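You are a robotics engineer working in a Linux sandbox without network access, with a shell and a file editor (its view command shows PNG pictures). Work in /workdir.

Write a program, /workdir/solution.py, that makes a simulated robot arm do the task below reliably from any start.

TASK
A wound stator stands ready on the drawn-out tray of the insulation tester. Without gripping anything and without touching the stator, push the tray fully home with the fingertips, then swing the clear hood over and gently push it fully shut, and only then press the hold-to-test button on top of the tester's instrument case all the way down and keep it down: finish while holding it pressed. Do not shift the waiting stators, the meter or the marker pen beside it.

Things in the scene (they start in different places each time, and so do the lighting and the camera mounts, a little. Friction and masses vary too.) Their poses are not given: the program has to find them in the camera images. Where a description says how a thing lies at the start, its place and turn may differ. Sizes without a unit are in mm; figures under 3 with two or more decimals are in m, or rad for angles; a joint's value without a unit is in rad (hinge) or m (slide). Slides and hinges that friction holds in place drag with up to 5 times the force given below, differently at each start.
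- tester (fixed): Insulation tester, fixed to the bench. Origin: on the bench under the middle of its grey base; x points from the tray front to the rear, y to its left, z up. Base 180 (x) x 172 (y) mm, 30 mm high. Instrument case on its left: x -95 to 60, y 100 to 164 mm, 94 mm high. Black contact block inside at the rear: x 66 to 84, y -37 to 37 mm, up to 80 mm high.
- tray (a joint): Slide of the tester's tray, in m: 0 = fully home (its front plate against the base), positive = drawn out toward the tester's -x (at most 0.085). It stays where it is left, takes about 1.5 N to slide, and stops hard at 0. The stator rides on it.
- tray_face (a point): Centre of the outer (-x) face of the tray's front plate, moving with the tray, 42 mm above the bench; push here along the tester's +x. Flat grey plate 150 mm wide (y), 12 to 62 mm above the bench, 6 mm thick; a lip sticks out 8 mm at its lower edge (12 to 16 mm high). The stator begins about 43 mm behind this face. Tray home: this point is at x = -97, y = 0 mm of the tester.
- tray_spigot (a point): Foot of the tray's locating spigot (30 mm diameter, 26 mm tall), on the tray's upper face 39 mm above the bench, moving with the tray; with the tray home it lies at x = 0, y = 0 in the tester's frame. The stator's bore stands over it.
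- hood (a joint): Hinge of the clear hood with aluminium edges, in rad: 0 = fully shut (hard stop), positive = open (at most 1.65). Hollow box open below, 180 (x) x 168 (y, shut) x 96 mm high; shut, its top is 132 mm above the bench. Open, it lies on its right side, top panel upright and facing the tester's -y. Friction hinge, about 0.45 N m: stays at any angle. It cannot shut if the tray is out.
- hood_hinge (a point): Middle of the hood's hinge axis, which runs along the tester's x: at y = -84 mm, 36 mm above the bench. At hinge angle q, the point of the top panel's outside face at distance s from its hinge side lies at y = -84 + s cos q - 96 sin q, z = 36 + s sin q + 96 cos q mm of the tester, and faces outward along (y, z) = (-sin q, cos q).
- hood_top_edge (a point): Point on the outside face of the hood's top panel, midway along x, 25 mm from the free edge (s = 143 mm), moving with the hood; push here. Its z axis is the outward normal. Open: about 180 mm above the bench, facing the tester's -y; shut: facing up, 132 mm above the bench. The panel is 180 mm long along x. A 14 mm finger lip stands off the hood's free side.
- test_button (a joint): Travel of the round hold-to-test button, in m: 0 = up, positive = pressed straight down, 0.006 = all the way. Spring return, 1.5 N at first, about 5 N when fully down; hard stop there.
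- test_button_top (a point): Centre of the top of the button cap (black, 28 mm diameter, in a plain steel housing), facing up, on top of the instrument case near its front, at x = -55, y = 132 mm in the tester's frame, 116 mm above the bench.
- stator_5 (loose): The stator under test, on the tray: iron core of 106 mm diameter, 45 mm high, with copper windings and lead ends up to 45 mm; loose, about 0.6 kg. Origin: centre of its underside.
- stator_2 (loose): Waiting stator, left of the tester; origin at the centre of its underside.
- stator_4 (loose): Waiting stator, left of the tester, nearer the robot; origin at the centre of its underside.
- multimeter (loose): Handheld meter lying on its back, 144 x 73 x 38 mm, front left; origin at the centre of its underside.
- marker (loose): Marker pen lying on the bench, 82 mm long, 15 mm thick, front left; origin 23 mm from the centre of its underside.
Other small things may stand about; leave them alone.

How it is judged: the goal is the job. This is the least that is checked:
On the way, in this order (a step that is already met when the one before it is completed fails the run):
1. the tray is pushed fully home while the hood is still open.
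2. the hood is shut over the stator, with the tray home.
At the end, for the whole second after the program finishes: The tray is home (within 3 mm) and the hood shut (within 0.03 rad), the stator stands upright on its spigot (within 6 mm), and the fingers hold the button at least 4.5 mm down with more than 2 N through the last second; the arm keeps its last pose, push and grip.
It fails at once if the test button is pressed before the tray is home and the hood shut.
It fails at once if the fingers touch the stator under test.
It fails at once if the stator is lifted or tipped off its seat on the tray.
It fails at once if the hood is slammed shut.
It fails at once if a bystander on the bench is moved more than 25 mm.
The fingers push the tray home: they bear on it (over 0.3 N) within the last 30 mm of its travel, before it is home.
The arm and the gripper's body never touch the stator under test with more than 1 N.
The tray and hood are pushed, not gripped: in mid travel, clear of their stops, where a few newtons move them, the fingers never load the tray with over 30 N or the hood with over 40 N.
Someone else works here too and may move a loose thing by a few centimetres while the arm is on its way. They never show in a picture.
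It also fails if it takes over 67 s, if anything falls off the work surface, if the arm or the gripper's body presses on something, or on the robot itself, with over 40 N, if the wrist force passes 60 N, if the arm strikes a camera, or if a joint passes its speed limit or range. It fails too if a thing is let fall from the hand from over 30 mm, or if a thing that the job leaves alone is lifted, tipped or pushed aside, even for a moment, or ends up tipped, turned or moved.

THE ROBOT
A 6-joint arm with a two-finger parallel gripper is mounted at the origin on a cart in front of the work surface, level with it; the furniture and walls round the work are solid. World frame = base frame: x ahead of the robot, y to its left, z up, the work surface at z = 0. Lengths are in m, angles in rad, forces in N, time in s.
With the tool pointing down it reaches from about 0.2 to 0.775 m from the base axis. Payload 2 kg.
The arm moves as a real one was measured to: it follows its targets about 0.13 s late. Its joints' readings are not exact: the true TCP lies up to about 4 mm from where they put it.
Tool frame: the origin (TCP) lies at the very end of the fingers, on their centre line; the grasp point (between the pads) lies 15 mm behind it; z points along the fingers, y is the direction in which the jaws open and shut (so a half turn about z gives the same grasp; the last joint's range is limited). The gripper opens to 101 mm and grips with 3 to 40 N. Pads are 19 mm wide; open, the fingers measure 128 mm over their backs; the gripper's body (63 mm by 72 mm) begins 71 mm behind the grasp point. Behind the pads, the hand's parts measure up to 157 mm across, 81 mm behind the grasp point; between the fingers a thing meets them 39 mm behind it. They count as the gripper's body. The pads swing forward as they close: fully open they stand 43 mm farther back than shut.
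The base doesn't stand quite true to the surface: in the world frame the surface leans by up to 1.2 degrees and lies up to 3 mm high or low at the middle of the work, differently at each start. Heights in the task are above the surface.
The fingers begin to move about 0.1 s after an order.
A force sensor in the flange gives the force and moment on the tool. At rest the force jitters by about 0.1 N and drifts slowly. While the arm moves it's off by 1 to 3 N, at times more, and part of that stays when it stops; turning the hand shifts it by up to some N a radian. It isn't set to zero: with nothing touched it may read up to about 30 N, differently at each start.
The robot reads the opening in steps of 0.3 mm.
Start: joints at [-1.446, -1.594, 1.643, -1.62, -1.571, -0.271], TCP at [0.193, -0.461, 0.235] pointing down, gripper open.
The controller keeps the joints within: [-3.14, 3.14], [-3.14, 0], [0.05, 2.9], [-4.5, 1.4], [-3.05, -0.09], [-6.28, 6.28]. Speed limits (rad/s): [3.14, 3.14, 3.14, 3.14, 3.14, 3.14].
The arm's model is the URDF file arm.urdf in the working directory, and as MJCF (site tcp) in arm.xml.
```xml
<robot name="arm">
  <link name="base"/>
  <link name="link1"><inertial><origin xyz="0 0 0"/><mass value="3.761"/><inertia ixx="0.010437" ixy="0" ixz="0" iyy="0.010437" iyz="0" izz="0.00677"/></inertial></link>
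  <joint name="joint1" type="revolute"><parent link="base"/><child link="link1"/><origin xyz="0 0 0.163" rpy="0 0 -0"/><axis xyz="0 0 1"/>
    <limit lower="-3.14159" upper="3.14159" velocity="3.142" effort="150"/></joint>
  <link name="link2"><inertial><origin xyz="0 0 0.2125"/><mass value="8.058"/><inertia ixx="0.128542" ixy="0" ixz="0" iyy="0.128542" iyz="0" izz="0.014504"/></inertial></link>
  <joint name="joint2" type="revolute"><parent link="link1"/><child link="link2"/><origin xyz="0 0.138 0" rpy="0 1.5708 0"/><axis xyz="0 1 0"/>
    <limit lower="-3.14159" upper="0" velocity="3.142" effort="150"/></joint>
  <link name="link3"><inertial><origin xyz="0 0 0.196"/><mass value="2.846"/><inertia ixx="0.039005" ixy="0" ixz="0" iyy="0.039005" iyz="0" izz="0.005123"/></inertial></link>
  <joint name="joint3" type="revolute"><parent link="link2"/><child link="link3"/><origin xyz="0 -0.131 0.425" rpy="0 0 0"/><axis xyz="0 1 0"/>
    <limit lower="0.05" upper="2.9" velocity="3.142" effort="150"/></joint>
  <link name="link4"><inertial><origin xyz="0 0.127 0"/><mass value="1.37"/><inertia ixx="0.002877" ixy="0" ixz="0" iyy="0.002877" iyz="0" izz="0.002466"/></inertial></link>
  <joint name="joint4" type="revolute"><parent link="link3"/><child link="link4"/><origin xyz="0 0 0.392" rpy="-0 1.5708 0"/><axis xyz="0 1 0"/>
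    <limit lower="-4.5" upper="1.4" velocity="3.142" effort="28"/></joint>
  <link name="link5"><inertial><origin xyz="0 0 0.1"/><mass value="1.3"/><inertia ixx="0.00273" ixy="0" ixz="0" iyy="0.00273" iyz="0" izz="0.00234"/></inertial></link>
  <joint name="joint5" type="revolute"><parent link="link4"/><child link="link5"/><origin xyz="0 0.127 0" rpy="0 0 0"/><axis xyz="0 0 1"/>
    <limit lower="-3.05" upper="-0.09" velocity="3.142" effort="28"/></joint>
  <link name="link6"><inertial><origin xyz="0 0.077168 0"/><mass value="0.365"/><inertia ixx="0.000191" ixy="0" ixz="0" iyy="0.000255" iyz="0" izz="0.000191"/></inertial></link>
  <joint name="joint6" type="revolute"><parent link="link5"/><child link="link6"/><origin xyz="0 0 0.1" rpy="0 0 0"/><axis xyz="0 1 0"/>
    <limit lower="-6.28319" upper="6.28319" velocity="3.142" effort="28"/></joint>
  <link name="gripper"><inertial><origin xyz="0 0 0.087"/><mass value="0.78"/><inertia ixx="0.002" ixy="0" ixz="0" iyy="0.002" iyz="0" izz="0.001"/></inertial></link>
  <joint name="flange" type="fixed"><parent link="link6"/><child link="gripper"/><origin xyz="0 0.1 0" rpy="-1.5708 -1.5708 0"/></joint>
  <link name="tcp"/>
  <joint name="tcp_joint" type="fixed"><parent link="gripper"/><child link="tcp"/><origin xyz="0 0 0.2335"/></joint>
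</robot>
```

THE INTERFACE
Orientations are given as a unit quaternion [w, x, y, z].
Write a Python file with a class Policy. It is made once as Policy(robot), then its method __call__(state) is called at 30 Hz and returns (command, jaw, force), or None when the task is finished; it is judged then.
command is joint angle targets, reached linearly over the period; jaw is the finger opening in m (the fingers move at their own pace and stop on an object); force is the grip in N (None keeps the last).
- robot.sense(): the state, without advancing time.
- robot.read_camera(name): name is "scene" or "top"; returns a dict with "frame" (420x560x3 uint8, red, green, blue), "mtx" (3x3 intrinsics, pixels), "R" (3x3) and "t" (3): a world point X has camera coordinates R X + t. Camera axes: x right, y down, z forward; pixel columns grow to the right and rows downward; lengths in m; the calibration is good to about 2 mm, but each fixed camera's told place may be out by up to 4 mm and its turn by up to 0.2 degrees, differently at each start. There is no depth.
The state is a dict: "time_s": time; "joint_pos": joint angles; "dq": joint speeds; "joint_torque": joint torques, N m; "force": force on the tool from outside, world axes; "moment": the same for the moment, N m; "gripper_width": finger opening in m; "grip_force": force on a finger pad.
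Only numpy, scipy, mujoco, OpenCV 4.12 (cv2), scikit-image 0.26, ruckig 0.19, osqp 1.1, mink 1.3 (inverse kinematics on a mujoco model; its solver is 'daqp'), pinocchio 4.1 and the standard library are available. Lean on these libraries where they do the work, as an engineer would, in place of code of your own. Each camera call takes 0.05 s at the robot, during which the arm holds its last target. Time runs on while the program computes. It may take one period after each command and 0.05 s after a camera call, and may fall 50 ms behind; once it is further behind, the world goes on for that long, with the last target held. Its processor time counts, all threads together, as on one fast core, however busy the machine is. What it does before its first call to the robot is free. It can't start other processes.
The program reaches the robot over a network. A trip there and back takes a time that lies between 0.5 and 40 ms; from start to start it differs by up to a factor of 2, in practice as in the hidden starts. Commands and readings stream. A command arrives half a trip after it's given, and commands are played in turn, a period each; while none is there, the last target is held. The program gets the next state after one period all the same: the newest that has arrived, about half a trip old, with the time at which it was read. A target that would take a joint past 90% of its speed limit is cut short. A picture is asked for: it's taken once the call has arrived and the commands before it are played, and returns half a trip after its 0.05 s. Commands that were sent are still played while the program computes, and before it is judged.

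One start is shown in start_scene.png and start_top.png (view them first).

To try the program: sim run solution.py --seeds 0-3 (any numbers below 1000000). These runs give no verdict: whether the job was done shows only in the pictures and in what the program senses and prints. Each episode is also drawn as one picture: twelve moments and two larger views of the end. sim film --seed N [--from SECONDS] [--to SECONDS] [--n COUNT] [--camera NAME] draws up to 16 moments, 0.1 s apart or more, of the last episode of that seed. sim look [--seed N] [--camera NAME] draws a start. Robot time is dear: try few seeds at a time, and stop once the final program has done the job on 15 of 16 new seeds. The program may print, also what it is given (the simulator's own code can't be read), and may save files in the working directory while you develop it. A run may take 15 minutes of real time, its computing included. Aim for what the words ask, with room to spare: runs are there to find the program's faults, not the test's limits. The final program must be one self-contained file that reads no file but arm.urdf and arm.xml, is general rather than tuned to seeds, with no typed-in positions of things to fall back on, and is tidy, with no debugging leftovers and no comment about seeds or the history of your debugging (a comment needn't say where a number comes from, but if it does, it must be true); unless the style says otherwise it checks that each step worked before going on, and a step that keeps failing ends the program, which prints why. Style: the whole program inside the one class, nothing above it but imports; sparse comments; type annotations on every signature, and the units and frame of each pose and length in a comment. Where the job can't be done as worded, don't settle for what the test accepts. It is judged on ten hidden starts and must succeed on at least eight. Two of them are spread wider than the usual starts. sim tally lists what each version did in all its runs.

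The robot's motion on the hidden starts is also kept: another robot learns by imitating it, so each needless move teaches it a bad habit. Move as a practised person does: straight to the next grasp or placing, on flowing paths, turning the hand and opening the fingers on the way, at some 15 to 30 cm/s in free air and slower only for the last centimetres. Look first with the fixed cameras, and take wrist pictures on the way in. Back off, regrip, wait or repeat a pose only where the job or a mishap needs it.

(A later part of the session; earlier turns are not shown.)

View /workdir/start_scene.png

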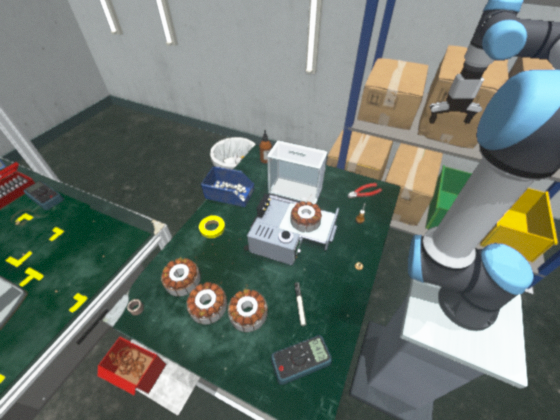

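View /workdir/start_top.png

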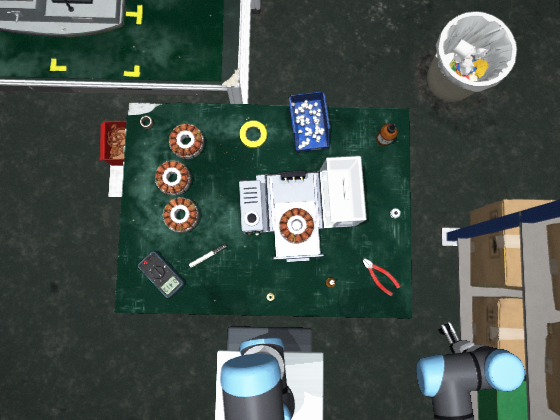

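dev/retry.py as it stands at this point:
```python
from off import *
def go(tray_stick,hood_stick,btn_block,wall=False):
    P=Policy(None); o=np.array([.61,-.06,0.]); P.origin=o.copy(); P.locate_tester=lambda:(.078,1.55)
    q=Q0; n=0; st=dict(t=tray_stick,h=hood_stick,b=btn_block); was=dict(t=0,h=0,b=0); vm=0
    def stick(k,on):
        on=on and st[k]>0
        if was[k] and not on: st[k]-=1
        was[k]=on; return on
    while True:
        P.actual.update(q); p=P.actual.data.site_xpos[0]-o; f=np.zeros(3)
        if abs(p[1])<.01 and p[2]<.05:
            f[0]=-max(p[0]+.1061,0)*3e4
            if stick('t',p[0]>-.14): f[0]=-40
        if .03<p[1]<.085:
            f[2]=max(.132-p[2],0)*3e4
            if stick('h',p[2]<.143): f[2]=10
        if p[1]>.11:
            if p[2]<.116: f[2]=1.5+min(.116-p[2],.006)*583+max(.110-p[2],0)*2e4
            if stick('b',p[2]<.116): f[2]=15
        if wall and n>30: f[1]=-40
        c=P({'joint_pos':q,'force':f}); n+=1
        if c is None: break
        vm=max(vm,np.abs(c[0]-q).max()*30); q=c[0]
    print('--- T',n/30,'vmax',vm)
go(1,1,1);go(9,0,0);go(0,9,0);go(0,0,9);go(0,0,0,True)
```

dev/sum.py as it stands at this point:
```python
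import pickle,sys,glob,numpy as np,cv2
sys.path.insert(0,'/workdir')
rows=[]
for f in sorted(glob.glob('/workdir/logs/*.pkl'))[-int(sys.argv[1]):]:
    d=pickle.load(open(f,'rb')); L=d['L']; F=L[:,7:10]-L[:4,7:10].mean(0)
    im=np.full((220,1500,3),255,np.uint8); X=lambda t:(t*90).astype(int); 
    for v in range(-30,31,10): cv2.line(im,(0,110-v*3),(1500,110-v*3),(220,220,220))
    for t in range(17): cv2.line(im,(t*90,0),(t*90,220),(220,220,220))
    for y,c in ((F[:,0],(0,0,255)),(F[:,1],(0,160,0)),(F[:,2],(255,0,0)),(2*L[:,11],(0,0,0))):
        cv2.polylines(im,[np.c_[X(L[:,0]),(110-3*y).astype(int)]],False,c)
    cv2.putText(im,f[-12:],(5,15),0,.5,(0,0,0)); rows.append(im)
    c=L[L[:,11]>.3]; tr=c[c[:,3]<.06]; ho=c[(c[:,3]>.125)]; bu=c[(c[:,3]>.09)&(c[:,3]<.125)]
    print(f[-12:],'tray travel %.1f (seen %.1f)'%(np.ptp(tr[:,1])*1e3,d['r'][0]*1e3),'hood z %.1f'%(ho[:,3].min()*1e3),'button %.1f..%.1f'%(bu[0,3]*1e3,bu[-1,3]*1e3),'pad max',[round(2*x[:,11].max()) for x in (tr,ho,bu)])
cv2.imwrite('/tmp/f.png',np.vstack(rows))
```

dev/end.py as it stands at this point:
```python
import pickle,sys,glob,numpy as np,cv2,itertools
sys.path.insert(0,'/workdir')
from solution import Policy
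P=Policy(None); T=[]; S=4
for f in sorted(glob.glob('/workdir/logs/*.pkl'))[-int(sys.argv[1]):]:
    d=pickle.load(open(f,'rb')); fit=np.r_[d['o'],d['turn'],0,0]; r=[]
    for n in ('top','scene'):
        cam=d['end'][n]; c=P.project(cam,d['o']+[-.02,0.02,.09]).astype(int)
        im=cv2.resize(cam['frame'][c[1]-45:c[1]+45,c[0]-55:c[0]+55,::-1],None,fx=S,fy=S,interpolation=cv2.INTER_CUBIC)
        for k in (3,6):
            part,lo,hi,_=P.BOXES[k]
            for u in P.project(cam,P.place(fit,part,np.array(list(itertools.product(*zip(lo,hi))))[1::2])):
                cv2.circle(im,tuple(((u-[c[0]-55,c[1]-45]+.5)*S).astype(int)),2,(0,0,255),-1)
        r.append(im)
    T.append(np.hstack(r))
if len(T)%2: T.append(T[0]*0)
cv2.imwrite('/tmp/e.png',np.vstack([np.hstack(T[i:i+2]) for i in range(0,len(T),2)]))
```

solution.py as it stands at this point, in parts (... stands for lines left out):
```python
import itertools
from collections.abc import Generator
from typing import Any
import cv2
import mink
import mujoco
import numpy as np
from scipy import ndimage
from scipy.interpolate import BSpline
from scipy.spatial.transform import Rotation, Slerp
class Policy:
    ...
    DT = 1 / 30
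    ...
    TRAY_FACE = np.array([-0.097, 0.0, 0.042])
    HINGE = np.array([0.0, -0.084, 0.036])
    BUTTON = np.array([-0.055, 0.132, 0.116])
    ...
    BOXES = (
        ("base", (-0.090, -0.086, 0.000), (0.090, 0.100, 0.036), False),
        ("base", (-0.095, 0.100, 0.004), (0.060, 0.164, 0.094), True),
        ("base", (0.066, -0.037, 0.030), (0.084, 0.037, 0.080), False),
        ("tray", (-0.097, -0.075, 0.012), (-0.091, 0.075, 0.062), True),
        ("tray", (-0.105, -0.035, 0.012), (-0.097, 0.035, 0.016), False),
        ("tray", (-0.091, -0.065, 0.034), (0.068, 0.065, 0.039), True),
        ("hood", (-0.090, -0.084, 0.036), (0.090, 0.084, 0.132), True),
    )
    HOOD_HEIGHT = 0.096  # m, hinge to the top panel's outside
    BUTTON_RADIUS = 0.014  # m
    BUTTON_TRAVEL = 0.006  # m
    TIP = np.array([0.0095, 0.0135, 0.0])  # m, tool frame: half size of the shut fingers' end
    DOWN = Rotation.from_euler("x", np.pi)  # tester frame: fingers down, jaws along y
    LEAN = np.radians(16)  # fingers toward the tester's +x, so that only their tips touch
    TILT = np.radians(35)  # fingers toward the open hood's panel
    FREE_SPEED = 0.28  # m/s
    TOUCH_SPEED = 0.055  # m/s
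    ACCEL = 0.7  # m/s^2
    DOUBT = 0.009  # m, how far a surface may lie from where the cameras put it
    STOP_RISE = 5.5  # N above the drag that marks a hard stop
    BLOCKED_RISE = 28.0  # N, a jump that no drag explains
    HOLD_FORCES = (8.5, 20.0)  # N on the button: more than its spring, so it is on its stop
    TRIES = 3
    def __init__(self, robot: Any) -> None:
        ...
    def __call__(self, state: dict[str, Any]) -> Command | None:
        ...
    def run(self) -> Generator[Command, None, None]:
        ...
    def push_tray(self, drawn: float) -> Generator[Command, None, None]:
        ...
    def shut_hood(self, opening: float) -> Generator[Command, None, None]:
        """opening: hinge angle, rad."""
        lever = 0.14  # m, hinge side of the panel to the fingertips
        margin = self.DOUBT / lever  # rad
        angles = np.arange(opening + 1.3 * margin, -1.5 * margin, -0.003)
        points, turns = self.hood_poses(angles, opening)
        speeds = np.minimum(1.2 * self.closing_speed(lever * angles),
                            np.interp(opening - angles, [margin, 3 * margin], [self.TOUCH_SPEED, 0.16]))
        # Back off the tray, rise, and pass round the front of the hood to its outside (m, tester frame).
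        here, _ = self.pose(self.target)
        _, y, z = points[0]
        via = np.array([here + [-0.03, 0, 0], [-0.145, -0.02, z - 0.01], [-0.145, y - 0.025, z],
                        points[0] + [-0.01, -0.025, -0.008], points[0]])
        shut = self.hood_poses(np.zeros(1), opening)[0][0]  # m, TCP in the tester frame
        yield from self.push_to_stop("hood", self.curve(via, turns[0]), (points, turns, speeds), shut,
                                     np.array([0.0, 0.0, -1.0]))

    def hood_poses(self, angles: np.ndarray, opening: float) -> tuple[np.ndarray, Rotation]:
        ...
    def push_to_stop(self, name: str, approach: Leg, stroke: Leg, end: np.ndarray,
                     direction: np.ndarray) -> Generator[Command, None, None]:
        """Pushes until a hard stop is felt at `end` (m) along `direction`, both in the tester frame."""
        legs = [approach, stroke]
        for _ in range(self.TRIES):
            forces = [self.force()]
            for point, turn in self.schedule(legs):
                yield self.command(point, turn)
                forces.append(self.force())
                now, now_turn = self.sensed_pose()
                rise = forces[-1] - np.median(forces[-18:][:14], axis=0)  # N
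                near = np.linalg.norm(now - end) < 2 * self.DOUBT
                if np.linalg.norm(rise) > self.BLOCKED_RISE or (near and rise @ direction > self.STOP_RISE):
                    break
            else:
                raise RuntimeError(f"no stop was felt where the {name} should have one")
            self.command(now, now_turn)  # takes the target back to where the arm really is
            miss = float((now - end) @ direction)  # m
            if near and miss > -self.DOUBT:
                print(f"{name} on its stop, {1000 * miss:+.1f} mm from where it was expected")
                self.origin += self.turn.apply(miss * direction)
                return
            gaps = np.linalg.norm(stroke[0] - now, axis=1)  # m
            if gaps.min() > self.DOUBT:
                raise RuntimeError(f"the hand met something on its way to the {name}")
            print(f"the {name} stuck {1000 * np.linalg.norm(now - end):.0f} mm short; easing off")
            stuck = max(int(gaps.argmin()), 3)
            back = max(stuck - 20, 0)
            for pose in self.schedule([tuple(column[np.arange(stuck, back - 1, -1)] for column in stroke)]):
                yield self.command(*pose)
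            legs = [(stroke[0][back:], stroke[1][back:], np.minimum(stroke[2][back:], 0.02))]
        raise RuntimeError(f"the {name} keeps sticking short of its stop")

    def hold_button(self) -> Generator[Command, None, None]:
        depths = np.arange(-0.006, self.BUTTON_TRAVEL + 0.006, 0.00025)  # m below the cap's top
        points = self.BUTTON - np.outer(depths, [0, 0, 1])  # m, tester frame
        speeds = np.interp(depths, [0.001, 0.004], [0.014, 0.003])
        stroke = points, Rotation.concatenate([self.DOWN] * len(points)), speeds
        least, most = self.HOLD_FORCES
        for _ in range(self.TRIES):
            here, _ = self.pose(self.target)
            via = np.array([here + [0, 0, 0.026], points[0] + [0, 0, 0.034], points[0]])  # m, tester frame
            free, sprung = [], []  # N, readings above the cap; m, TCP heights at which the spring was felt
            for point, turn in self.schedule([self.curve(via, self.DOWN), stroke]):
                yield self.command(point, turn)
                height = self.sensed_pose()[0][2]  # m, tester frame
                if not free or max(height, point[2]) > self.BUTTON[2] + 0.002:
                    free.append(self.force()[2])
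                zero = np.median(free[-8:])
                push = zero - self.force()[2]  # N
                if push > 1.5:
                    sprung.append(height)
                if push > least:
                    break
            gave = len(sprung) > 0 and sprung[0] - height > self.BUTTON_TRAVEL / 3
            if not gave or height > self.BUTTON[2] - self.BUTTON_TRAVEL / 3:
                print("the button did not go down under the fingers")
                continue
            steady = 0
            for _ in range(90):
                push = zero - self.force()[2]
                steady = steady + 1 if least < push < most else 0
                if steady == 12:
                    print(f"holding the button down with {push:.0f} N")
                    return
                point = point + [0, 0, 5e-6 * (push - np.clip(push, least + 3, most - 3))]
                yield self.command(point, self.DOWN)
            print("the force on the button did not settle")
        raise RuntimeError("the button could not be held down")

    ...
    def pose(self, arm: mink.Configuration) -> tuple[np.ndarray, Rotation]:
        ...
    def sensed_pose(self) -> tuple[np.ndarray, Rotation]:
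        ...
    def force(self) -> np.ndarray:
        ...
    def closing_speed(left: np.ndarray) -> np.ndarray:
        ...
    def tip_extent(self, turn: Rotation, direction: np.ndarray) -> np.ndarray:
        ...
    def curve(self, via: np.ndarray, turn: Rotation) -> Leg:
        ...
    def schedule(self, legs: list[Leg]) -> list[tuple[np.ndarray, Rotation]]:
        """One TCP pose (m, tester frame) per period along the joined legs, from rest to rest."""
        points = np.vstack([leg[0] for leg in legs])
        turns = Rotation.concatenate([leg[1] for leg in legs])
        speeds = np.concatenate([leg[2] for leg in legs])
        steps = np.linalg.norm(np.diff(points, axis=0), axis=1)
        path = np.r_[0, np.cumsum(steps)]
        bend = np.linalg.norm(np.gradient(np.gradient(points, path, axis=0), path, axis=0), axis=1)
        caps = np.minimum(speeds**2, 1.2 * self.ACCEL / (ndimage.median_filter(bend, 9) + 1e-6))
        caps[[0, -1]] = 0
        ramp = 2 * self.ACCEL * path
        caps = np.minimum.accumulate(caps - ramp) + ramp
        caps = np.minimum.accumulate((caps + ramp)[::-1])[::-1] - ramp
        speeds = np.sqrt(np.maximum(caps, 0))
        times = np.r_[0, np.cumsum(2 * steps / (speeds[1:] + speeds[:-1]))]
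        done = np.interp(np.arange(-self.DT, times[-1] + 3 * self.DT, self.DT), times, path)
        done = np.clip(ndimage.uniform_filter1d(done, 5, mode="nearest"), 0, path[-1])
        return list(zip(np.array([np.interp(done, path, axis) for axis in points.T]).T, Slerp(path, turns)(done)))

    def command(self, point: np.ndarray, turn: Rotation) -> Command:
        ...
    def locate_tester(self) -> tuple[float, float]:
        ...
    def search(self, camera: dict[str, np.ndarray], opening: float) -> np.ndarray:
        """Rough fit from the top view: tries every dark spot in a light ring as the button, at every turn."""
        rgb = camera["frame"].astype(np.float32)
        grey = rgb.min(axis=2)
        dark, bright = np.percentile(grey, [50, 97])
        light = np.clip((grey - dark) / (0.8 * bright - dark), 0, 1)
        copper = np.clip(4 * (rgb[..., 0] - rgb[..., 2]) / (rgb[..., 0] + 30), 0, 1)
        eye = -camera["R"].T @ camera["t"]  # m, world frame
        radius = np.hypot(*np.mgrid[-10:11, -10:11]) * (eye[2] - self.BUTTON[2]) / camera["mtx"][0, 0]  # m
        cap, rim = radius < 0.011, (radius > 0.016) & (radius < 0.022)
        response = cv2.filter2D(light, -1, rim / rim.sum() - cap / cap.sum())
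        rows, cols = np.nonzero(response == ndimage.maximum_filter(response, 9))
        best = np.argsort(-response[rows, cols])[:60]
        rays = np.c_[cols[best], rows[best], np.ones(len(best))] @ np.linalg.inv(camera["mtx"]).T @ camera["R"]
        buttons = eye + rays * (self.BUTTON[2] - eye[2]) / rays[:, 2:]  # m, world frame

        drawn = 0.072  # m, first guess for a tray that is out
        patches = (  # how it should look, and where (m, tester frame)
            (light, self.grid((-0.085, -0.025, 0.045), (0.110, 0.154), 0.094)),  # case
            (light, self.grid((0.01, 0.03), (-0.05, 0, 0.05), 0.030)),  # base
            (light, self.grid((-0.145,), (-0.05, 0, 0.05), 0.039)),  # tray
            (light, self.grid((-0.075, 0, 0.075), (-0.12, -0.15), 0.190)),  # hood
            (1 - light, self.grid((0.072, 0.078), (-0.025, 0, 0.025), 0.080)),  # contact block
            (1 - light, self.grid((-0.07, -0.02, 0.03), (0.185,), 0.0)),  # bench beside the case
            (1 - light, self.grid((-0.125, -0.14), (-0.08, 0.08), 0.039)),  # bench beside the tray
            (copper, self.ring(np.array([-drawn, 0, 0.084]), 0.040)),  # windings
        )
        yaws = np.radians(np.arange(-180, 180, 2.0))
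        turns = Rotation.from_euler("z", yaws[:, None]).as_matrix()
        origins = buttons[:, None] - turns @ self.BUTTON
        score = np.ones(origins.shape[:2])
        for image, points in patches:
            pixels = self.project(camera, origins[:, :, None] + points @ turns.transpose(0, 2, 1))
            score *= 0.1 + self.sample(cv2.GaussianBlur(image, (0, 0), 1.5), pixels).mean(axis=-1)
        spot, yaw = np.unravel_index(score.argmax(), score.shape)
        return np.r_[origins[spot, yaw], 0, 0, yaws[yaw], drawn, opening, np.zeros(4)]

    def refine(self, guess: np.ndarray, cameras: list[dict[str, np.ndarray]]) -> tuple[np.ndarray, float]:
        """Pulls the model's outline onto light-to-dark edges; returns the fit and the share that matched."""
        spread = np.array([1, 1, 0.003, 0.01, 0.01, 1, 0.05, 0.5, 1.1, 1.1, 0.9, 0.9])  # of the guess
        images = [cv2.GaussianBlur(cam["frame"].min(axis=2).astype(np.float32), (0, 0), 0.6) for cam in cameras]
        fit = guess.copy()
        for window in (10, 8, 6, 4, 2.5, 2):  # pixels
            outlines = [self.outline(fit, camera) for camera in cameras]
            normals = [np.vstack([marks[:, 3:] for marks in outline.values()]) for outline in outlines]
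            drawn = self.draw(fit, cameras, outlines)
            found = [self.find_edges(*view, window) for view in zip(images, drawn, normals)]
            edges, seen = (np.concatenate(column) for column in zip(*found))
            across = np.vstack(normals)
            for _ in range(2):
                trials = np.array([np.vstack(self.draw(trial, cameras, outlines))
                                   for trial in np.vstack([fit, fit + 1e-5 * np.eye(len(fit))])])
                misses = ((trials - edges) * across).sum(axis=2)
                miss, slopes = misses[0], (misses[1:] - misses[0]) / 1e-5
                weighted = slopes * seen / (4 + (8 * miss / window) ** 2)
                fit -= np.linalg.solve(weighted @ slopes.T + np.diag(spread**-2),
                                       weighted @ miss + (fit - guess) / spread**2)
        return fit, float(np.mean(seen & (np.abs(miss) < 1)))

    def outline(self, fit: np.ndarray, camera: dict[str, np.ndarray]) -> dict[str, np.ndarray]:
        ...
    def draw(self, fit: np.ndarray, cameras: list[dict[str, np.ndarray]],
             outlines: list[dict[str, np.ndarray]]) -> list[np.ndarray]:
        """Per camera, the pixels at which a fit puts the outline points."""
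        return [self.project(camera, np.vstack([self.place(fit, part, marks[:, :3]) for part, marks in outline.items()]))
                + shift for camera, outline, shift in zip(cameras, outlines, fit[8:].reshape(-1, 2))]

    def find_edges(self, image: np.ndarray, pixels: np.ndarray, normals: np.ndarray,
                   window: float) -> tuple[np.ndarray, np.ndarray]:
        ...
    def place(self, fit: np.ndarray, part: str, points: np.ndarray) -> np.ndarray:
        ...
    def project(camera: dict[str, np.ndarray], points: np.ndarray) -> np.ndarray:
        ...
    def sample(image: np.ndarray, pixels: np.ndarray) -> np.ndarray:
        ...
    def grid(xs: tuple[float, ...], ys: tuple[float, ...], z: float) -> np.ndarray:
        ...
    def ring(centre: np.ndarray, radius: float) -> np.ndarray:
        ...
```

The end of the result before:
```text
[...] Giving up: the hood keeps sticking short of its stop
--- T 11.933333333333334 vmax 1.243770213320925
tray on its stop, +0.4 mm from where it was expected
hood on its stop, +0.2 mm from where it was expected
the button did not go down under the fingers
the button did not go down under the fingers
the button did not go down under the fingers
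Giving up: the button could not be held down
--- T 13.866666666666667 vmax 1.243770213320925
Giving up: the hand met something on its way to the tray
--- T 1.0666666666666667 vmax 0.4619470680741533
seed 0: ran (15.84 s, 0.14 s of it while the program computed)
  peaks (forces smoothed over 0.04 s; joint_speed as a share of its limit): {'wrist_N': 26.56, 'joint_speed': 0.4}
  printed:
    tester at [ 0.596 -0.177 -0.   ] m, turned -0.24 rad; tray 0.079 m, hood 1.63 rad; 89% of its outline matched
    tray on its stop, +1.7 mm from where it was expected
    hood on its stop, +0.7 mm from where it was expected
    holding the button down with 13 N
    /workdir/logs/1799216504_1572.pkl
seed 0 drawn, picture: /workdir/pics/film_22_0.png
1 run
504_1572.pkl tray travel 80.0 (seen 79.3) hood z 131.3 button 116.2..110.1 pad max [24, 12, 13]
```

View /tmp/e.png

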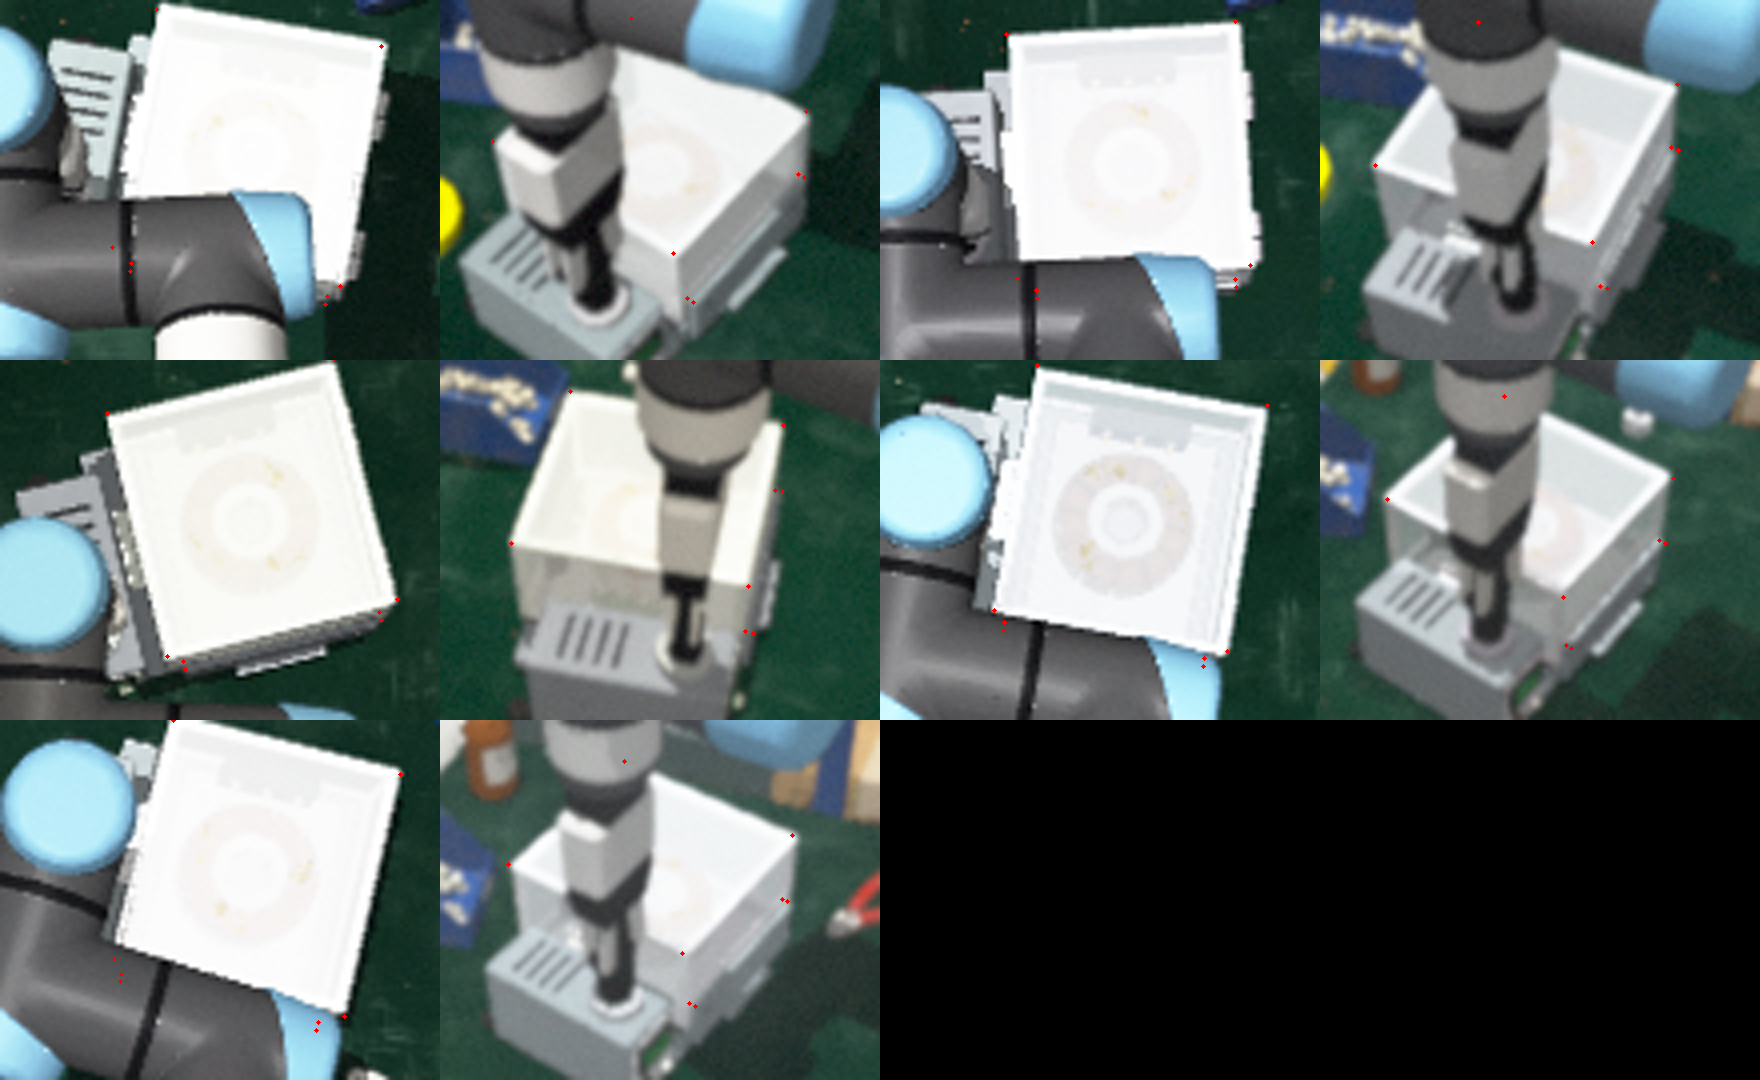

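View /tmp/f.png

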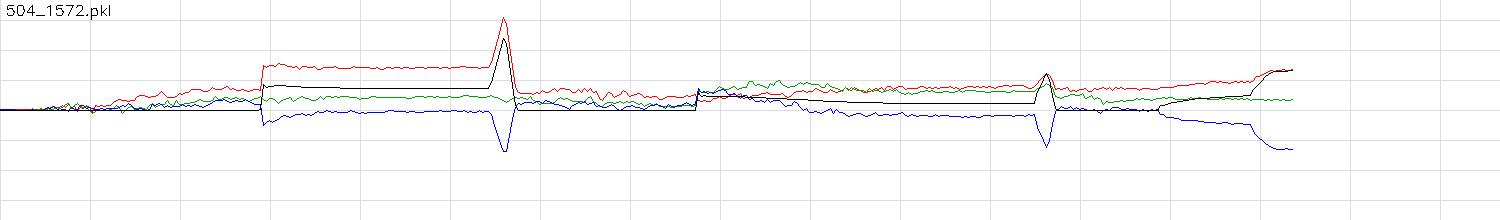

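```bash
cd /workdir; python - <<'E'
s=open('solution.py').read()
s=s.replace("            self.command(now, now_turn)  # takes the target back to where the arm really is\n","            yield self.command(now, now_turn)  # the target had run ahead of the arm\n")
s=s.replace("                if push > 1.5:\n","                if push > 1.5 and height < self.BUTTON[2] + 0.002:\n")
s=s.replace('''print(f"holding the button down with {push:.0f} N")''','''print(f"holding the button with {push:.0f} N, {1000 * (self.BUTTON[2] - height):.1f} mm down")''')
s=s.replace("        here, _ = self.pose(self.target)\n        _, y, z","        here, _ = self.pose(self.target)\n        _, y, z")
s=s.replace("now, now_turn = self.sensed_pose()\n","now, now_turn = self.sensed_pose()  # m, tester frame\n")
s=s.replace("point = point + [0, 0, 5e-6 * (push - np.clip(push, least + 3, most - 3))]","point = point + [0, 0, 5e-6 * (push - np.clip(push, least + 3, most - 3))]  # m, tester frame")
s=s.replace('''        return [self.project(camera, np.vstack([self.place(fit, part, marks[:, :3]) for part, marks in outline.items()]))
                + shift for camera, outline, shift in zip(cameras, outlines, fit[8:].reshape(-1, 2))]''','''        placed = [np.vstack([self.place(fit, part, marks[:, :3]) for part, marks in outline.items()])
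                  for outline in outlines]  # m, world frame
        return [self.project(camera, points) + shift
                for camera, points, shift in zip(cameras, placed, fit[8:].reshape(-1, 2))]''')
s=s.replace("drawn = self.draw(fit, cameras, outlines)","pixels = self.draw(fit, cameras, outlines)").replace("zip(images, drawn, normals)","zip(images, pixels, normals)")
s=s.replace("origins = buttons[:, None] - turns @ self.BUTTON\n","origins = buttons[:, None] - turns @ self.BUTTON  # m, world frame\n")
s=s.replace("path = np.r_[0, np.cumsum(steps)]\n","path = np.r_[0, np.cumsum(steps)]  # m along the legs\n")
s=s.replace("        caps = np.minimum(speeds**2,","        # Squared speeds: limited in the bends, then by speeding up and by braking.\n        caps = np.minimum(speeds**2,")
s=s.replace("# of the guess","# how far each guess may be out")
open('solution.py','w').write(s)
E
python dev/retry.py | tail -3; sed -n 1,255p solution.py; awk 'length>120' solution.py
```

```bash
cd /workdir; sim run solution.py --seeds 1000-1007
```

```text
--- T 13.933333333333334 vmax 1.243770213320925
Giving up: the hand met something on its way to the tray
--- T 1.1 vmax 0.4619470680741533
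import itertools
from collections.abc import Generator
from typing import Any

import cv2
import mink
import mujoco
import numpy as np
from scipy import ndimage
from scipy.interpolate import BSpline
from scipy.spatial.transform import Rotation, Slerp


class Policy:
    """Pushes the tester's tray home, shuts its hood and holds its test button down.

    Lengths are in m, angles in rad, forces in N, times in s. "Tester frame": origin on the bench
    under the base, x from the tray front to the rear, y to the left, z up.
    """

    Command = tuple[np.ndarray, float, float]  # joint targets (rad), jaw opening (m), grip (N)
    Leg = tuple[np.ndarray, Rotation, np.ndarray]  # TCP points (m) and turns in the tester frame, speed caps (m/s)

    DT = 1 / 30

    # Tester frame, m, with the tray home and the hood shut.
    TRAY_FACE = np.array([-0.097, 0.0, 0.042])
    HINGE = np.array([0.0, -0.084, 0.036])
    BUTTON = np.array([-0.055, 0.132, 0.116])
    # Boxes: moving part, low corner, high corner, whether its outline shows light against the bench.
    BOXES = (
        ("base", (-0.090, -0.086, 0.000), (0.090, 0.100, 0.036), False),
        ("base", (-0.095, 0.100, 0.004), (0.060, 0.164, 0.094), True),
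        ("base", (0.066, -0.037, 0.030), (0.084, 0.037, 0.080), False),
        ("tray", (-0.097, -0.075, 0.012), (-0.091, 0.075, 0.062), True),
        ("tray", (-0.105, -0.035, 0.012), (-0.097, 0.035, 0.016), False),
        ("tray", (-0.091, -0.065, 0.034), (0.068, 0.065, 0.039), True),
        ("hood", (-0.090, -0.084, 0.036), (0.090, 0.084, 0.132), True),
    )
    HOOD_HEIGHT = 0.096  # m, hinge to the top panel's outside
    BUTTON_RADIUS = 0.014  # m
    BUTTON_TRAVEL = 0.006  # m

    TIP = np.array([0.0095, 0.0135, 0.0])  # m, tool frame: half size of the shut fingers' end
    DOWN = Rotation.from_euler("x", np.pi)  # tester frame: fingers down, jaws along y
    LEAN = np.radians(16)  # fingers toward the tester's +x, so that only their tips touch
    TILT = np.radians(35)  # fingers toward the open hood's panel

    FREE_SPEED = 0.28  # m/s
    TOUCH_SPEED = 0.055  # m/s
    ACCEL = 0.7  # m/s^2
    DOUBT = 0.009  # m, how far a surface may lie from where the cameras put it
    STOP_RISE = 5.5  # N above the drag that marks a hard stop
    BLOCKED_RISE = 28.0  # N, a jump that no drag explains
    HOLD_FORCES = (8.5, 20.0)  # N on the button: more than its spring, so it is on its stop
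    TRIES = 3

    def __init__(self, robot: Any) -> None:
        self.robot = robot
        cv2.setNumThreads(0)
        model = mujoco.MjModel.from_xml_path("arm.xml")
        self.target = mink.Configuration(model)
        self.actual = mink.Configuration(model)
        self.reach = mink.FrameTask("tcp", "site", position_cost=1.0, orientation_cost=0.3)
        self.limits = [mink.ConfigurationLimit(model)]
        self.state: dict[str, Any] = {}
        self.origin = np.zeros(3)  # m, tester origin in the world frame
        self.turn = Rotation.identity()  # tester frame to world frame
        self.script = self.run()

    def __call__(self, state: dict[str, Any]) -> Command | None:
        self.state = state
        try:
            return next(self.script, None)
        except RuntimeError as error:
            print(f"Giving up: {error}")
            return None

    # ---- The job ----

    def run(self) -> Generator[Command, None, None]:
        self.target.update(np.array(self.state["joint_pos"]))
        tray, hood = self.locate_tester()
        yield from self.push_tray(tray)
        yield from self.shut_hood(hood)
        yield from self.hold_button()

    def push_tray(self, drawn: float) -> Generator[Command, None, None]:
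        """drawn: how far the tray stands out, m."""
        ahead = np.array([1.0, 0.0, 0.0])
        turn = Rotation.from_euler("y", -self.LEAN) * self.DOWN
        home = self.TRAY_FACE - ahead * self.tip_extent(turn, ahead)  # m, TCP in the tester frame
        left = np.arange(drawn + self.DOUBT, -1.5 * self.DOUBT, -0.0005)  # m to go
        points = home - np.outer(left, ahead)  # m, tester frame
        speeds = np.where(left > drawn - self.DOUBT, self.TOUCH_SPEED, self.closing_speed(left))
        # Come down steeply just before the plate, above whatever stands on the bench (m, tester frame).
        via = points[0] + np.array([[-0.03, -0.03, 0.19], [-0.026, 0, 0.07], [-0.022, 0, 0], [0, 0, 0]])
        stroke = points, Rotation.concatenate([turn] * len(points)), speeds
        yield from self.push_to_stop("tray", self.curve(via, turn), stroke, home, ahead)

    def shut_hood(self, opening: float) -> Generator[Command, None, None]:
        """opening: hinge angle, rad."""
        lever = 0.14  # m, hinge side of the panel to the fingertips
        margin = self.DOUBT / lever  # rad
        angles = np.arange(opening + 1.3 * margin, -1.5 * margin, -0.003)
        points, turns = self.hood_poses(angles, opening)
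        speeds = np.minimum(1.2 * self.closing_speed(lever * angles),
                            np.interp(opening - angles, [margin, 3 * margin], [self.TOUCH_SPEED, 0.16]))
        # Back off the tray, rise, and pass round the front of the hood to its outside (m, tester frame).
        here, _ = self.pose(self.target)
        _, y, z = points[0]
        via = np.array([here + [-0.03, 0, 0], [-0.145, -0.02, z - 0.01], [-0.145, y - 0.025, z],
                        points[0] + [-0.01, -0.025, -0.008], points[0]])
        shut = self.hood_poses(np.zeros(1), opening)[0][0]  # m, TCP in the tester frame
        yield from self.push_to_stop("hood", self.curve(via, turns[0]), (points, turns, speeds), shut,
                                     np.array([0.0, 0.0, -1.0]))

    def hood_poses(self, angles: np.ndarray, opening: float) -> tuple[np.ndarray, Rotation]:
        """TCP points (m) and turns in the tester frame that touch the panel at these hinge angles."""
        # When the open hood is near the end of the arm's reach, push nearer its front and lean more.
        wrist = self.origin + self.turn.apply([-0.12, -0.38, 0])  # m, world frame, roughly
        far = np.interp(np.hypot(*wrist[:2]), [0.70, 0.90], [0, 1])
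        lean, x = self.LEAN + far * np.radians(28), -0.02 - far * 0.04  # rad; m, tester frame
        turns = Rotation.from_euler("yx", np.outer(np.clip(angles / opening, 0, 1), [-lean, self.TILT])) * self.DOWN
        panel = Rotation.from_euler("x", angles[:, None])
        # The tips drift toward the free edge, so that their friction helps to shut the hood.
        along = 0.138 - 0.008 * angles / opening  # m from the panel's hinge side
        out = self.HOOD_HEIGHT + self.tip_extent(turns, panel.apply([0, 0, 1]))  # m along its normal
        return self.HINGE + panel.apply(np.c_[np.full(len(angles), x), along, out]), turns

    def push_to_stop(self, name: str, approach: Leg, stroke: Leg, end: np.ndarray,
                     direction: np.ndarray) -> Generator[Command, None, None]:
        """Pushes until a hard stop is felt at `end` (m) along `direction`, both in the tester frame."""
        legs = [approach, stroke]
        for _ in range(self.TRIES):
            forces = [self.force()]
            for point, turn in self.schedule(legs):
                yield self.command(point, turn)
                forces.append(self.force())
                now, now_turn = self.sensed_pose()  # m, tester frame
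                rise = forces[-1] - np.median(forces[-18:][:14], axis=0)  # N
                near = np.linalg.norm(now - end) < 2 * self.DOUBT
                if np.linalg.norm(rise) > self.BLOCKED_RISE or (near and rise @ direction > self.STOP_RISE):
                    break
            else:
                raise RuntimeError(f"no stop was felt where the {name} should have one")
            yield self.command(now, now_turn)  # the target had run ahead of the arm
            miss = float((now - end) @ direction)  # m
            if near and miss > -self.DOUBT:
                print(f"{name} on its stop, {1000 * miss:+.1f} mm from where it was expected")
                self.origin += self.turn.apply(miss * direction)
                return
            gaps = np.linalg.norm(stroke[0] - now, axis=1)  # m
            if gaps.min() > self.DOUBT:
                raise RuntimeError(f"the hand met something on its way to the {name}")
            print(f"the {name} stuck {1000 * np.linalg.norm(now - end):.0f} mm short; easing off")
            stuck = max(int(gaps.argmin()), 3)
            back = max(stuck - 20, 0)
            for pose in self.schedule([tuple(column[np.arange(stuck, back - 1, -1)] for column in stroke)]):
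                yield self.command(*pose)
            legs = [(stroke[0][back:], stroke[1][back:], np.minimum(stroke[2][back:], 0.02))]
        raise RuntimeError(f"the {name} keeps sticking short of its stop")

    def hold_button(self) -> Generator[Command, None, None]:
        depths = np.arange(-0.006, self.BUTTON_TRAVEL + 0.006, 0.00025)  # m below the cap's top
        points = self.BUTTON - np.outer(depths, [0, 0, 1])  # m, tester frame
        speeds = np.interp(depths, [0.001, 0.004], [0.014, 0.003])
        stroke = points, Rotation.concatenate([self.DOWN] * len(points)), speeds
        least, most = self.HOLD_FORCES
        for _ in range(self.TRIES):
            here, _ = self.pose(self.target)
            via = np.array([here + [0, 0, 0.026], points[0] + [0, 0, 0.034], points[0]])  # m, tester frame
            free, sprung = [], []  # N, readings above the cap; m, TCP heights at which the spring was felt
            for point, turn in self.schedule([self.curve(via, self.DOWN), stroke]):
                yield self.command(point, turn)
                height = self.sensed_pose()[0][2]  # m, tester frame
                if not free or max(height, point[2]) > self.BUTTON[2] + 0.002:
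                    free.append(self.force()[2])
                zero = np.median(free[-8:])
                push = zero - self.force()[2]  # N
                if push > 1.5 and height < self.BUTTON[2] + 0.002:
                    sprung.append(height)
                if push > least:
                    break
            gave = len(sprung) > 0 and sprung[0] - height > self.BUTTON_TRAVEL / 3
            if not gave or height > self.BUTTON[2] - self.BUTTON_TRAVEL / 3:
                print("the button did not go down under the fingers")
                continue
            steady = 0
            for _ in range(90):
                push = zero - self.force()[2]
                steady = steady + 1 if least < push < most else 0
                if steady == 12:
                    print(f"holding the button with {push:.0f} N, {1000 * (self.BUTTON[2] - height):.1f} mm down")
                    return
                point = point + [0, 0, 5e-6 * (push - np.clip(push, least + 3, most - 3))]  # m, tester frame
                yield self.command(point, self.DOWN)
            print("the force on the button did not settle")
        raise RuntimeError("the button could not be held down")

    # ---- Motion ----

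    def pose(self, arm: mink.Configuration) -> tuple[np.ndarray, Rotation]:
        """TCP point (m) and turn in the tester frame."""
        tcp = arm.get_transform_frame_to_world("tcp", "site")
        back = self.turn.inv()
        return back.apply(tcp.translation() - self.origin), back * Rotation.from_matrix(tcp.rotation().as_matrix())

    def sensed_pose(self) -> tuple[np.ndarray, Rotation]:
        """TCP point (m) and turn in the tester frame, by the joint readings."""
        self.actual.update(np.array(self.state["joint_pos"]))
        return self.pose(self.actual)

    def force(self) -> np.ndarray:
        """Force that the tool exerts (N, tester frame), with the sensor's offset still in it."""
        return -self.turn.inv().apply(self.state["force"])

    @staticmethod
    def closing_speed(left: np.ndarray) -> np.ndarray:
        """Speed (m/s) with `left` (m) to go to a hard stop; the arm is stiff and halts late."""
        return np.interp(left, [0.0035, 0.008, 0.014, 0.035, 0.07], [0.006, 0.013, 0.035, 0.09, 0.14])

    def tip_extent(self, turn: Rotation, direction: np.ndarray) -> np.ndarray:
        """How far (m) the fingertips' corner stands out from the TCP along a tester-frame direction."""
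        return np.abs(turn.inv().apply(direction)) @ self.TIP

    def curve(self, via: np.ndarray, turn: Rotation) -> Leg:
        """Free-air spline from the present target, shaped by `via` (m, tester frame), ending at its last row."""
        start, start_turn = self.pose(self.target)
        controls = np.vstack([start, via])
        knots = np.r_[0, 0, 0, np.linspace(0, 1, len(controls) - 2), 1, 1, 1]
        points = BSpline(knots, controls, 3)(np.linspace(0, 1, 300, endpoint=False))
        done = np.r_[0, np.cumsum(np.linalg.norm(np.diff(points, axis=0), axis=1))]
        share = np.clip(done / (0.92 * done[-1]), 0, 1)
        turns = Slerp([0, 1], Rotation.concatenate([start_turn, turn]))(share**2 * (3 - 2 * share))
        return points, turns, np.full(len(points), self.FREE_SPEED)

    def schedule(self, legs: list[Leg]) -> list[tuple[np.ndarray, Rotation]]:
        """One TCP pose (m, tester frame) per period along the joined legs, from rest to rest."""
        points = np.vstack([leg[0] for leg in legs])
        turns = Rotation.concatenate([leg[1] for leg in legs])
        speeds = np.concatenate([leg[2] for leg in legs])
        steps = np.linalg.norm(np.diff(points, axis=0), axis=1)
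        path = np.r_[0, np.cumsum(steps)]  # m along the legs
        bend = np.linalg.norm(np.gradient(np.gradient(points, path, axis=0), path, axis=0), axis=1)
        # Squared speeds: limited in the bends, then by speeding up and by braking.
        caps = np.minimum(speeds**2, 1.2 * self.ACCEL / (ndimage.median_filter(bend, 9) + 1e-6))
        caps[[0, -1]] = 0
        ramp = 2 * self.ACCEL * path
        caps = np.minimum.accumulate(caps - ramp) + ramp
        caps = np.minimum.accumulate((caps + ramp)[::-1])[::-1] - ramp
        speeds = np.sqrt(np.maximum(caps, 0))
        times = np.r_[0, np.cumsum(2 * steps / (speeds[1:] + speeds[:-1]))]
        done = np.interp(np.arange(-self.DT, times[-1] + 3 * self.DT, self.DT), times, path)
        done = np.clip(ndimage.uniform_filter1d(done, 5, mode="nearest"), 0, path[-1])
```

```text
seed 1000: ran (17.82 s, 0.47 s of it while the program computed)
  peaks (forces smoothed over 0.04 s; joint_speed as a share of its limit): {'wrist_N': 25.42, 'joint_speed': 0.4}
  printed:
    tester at [0.601 0.028 0.001] m, turned -0.14 rad; tray 0.076 m, hood 1.43 rad; 80% of its outline matched
    tray on its stop, +0.5 mm from where it was expected
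    hood on its stop, +6.7 mm from where it was expected
    holding the button with 14 N, 6.9 mm down
seed 1001: ran (15.93 s, 0.27 s of it while the program computed)
  peaks (forces smoothed over 0.04 s; joint_speed as a share of its limit): {'wrist_N': 15.62, 'joint_speed': 0.41}
  printed:
    tester at [ 0.592 -0.006 -0.002] m, turned 0.18 rad; tray 0.078 m, hood 1.45 rad; 84% of its outline matched
    tray on its stop, +1.6 mm from where it was expected
    hood on its stop, +1.7 mm from where it was expected
    holding the button with 14 N, 4.7 mm down
seed 1002: ran (15.69 s, 0.18 s of it while the program computed)
  peaks (forces smoothed over 0.04 s; joint_speed as a share of its limit): {'wrist_N': 18.04, 'joint_speed': 0.39}
  printed:
    tester at [ 0.596 -0.163  0.001] m, turned -0.05 rad; tray 0.078 m, hood 1.54 rad; 88% of its outline matched
    tray on its stop, +0.1 mm from where it was expected
    hood on its stop, +1.4 mm from where it was expected
    holding the button with 14 N, 5.8 mm down
seed 1003: ran (16.52 s, 0.33 s of it while the program computed)
  peaks (forces smoothed over 0.04 s; joint_speed as a share of its limit): {'wrist_N': 20.78, 'joint_speed': 0.36}
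  printed:
    tester at [0.625 0.015 0.001] m, turned 0.08 rad; tray 0.077 m, hood 1.58 rad; 80% of its outline matched
    tray on its stop, +1.8 mm from where it was expected
    hood on its stop, +2.2 mm from where it was expected
    holding the button with 13 N, 4.9 mm down
seed 1004: ran (15.92 s, 0.28 s of it while the program computed)
  peaks (forces smoothed over 0.04 s; joint_speed as a share of its limit): {'wrist_N': 23.76, 'joint_speed': 0.37}
  printed:
    tester at [ 0.612 -0.147 -0.002] m, turned -0.06 rad; tray 0.079 m, hood 1.61 rad; 87% of its outline matched
    tray on its stop, +0.3 mm from where it was expected
    hood on its stop, +2.6 mm from where it was expected
    holding the button with 13 N, 4.9 mm down
seed 1005: ran (16.49 s, 0.24 s of it while the program computed)
  peaks (forces smoothed over 0.04 s; joint_speed as a share of its limit): {'wrist_N': 20.88, 'joint_speed': 0.36}
  printed:
    tester at [ 0.602  0.002 -0.   ] m, turned 0.07 rad; tray 0.079 m, hood 1.64 rad; 83% of its outline matched
    tray on its stop, +1.6 mm from where it was expected
    hood on its stop, +3.1 mm from where it was expected
    holding the button with 13 N, 4.5 mm down
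seed 1006: ran (15.87 s, 0.28 s of it while the program computed)
  peaks (forces smoothed over 0.04 s; joint_speed as a share of its limit): {'wrist_N': 24.31, 'joint_speed': 0.4}
  printed:
    tester at [ 0.585 -0.162 -0.001] m, turned -0.13 rad; tray 0.079 m, hood 1.48 rad; 87% of its outline matched
    tray on its stop, +1.8 mm from where it was expected
    hood on its stop, +2.4 mm from where it was expected
    holding the button with 13 N, 4.9 mm down
seed 1007: ran (16.64 s, 0.17 s of it while the program computed)
  peaks (forces smoothed over 0.04 s; joint_speed as a share of its limit): {'wrist_N': 31.09, 'joint_speed': 0.36}
  printed:
    tester at [ 0.593 -0.099 -0.   ] m, turned -0.15 rad; tray 0.078 m, hood 1.62 rad; 86% of its outline matched
    tray on its stop, +1.4 mm from where it was expected
    hood on its stop, +2.9 mm from where it was expected
    holding the button with 14 N, 6.1 mm down
seed 1000 drawn, picture: /workdir/pics/film_30_1000.png
seed 1001 drawn, picture: /workdir/pics/film_30_1001.png
seed 1002 drawn, picture: /workdir/pics/film_30_1002.png
seed 1003 drawn, picture: /workdir/pics/film_30_1003.png
seed 1004 drawn, picture: /workdir/pics/film_30_1004.png
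seed 1005 drawn, picture: /workdir/pics/film_30_1005.png
seed 1006 drawn, picture: /workdir/pics/film_30_1006.png
seed 1007 drawn, picture: /workdir/pics/film_30_1007.png
8 run
```

```bash
cd /workdir; cat solution.py dev/log.py > dev/try.py; sim run dev/try.py --seeds 1000,1005,1007 | grep -E "^seed.*ran|logs|wrist"; python dev/sum.py 3; python dev/end.py 3
```

View /tmp/f.png

View /tmp/e.png

```text
seed 1000: ran (17.97 s, 0.47 s of it while the program computed)
  peaks (forces smoothed over 0.04 s; joint_speed as a share of its limit): {'wrist_N': 25.42, 'joint_speed': 0.4}
    /workdir/logs/1799216775_1794.pkl
seed 1005: ran (16.64 s, 0.24 s of it while the program computed)
  peaks (forces smoothed over 0.04 s; joint_speed as a share of its limit): {'wrist_N': 20.88, 'joint_speed': 0.36}
    /workdir/logs/1799216773_1793.pkl
seed 1007: ran (16.9 s, 0.27 s of it while the program computed)
  peaks (forces smoothed over 0.04 s; joint_speed as a share of its limit): {'wrist_N': 31.08, 'joint_speed': 0.36}
    /workdir/logs/1799216777_1796.pkl
773_1793.pkl tray travel 80.7 (seen 78.9) hood z 128.8 button 114.4..108.2 pad max [19, 19, 13]
775_1794.pkl tray travel 79.2 (seen 75.9) hood z 125.2 button 108.5..102.3 pad max [20, 14, 14]
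777_1796.pkl tray travel 79.5 (seen 78.1) hood z 129.0 button 112.9..106.9 pad max [25, 15, 14]
```

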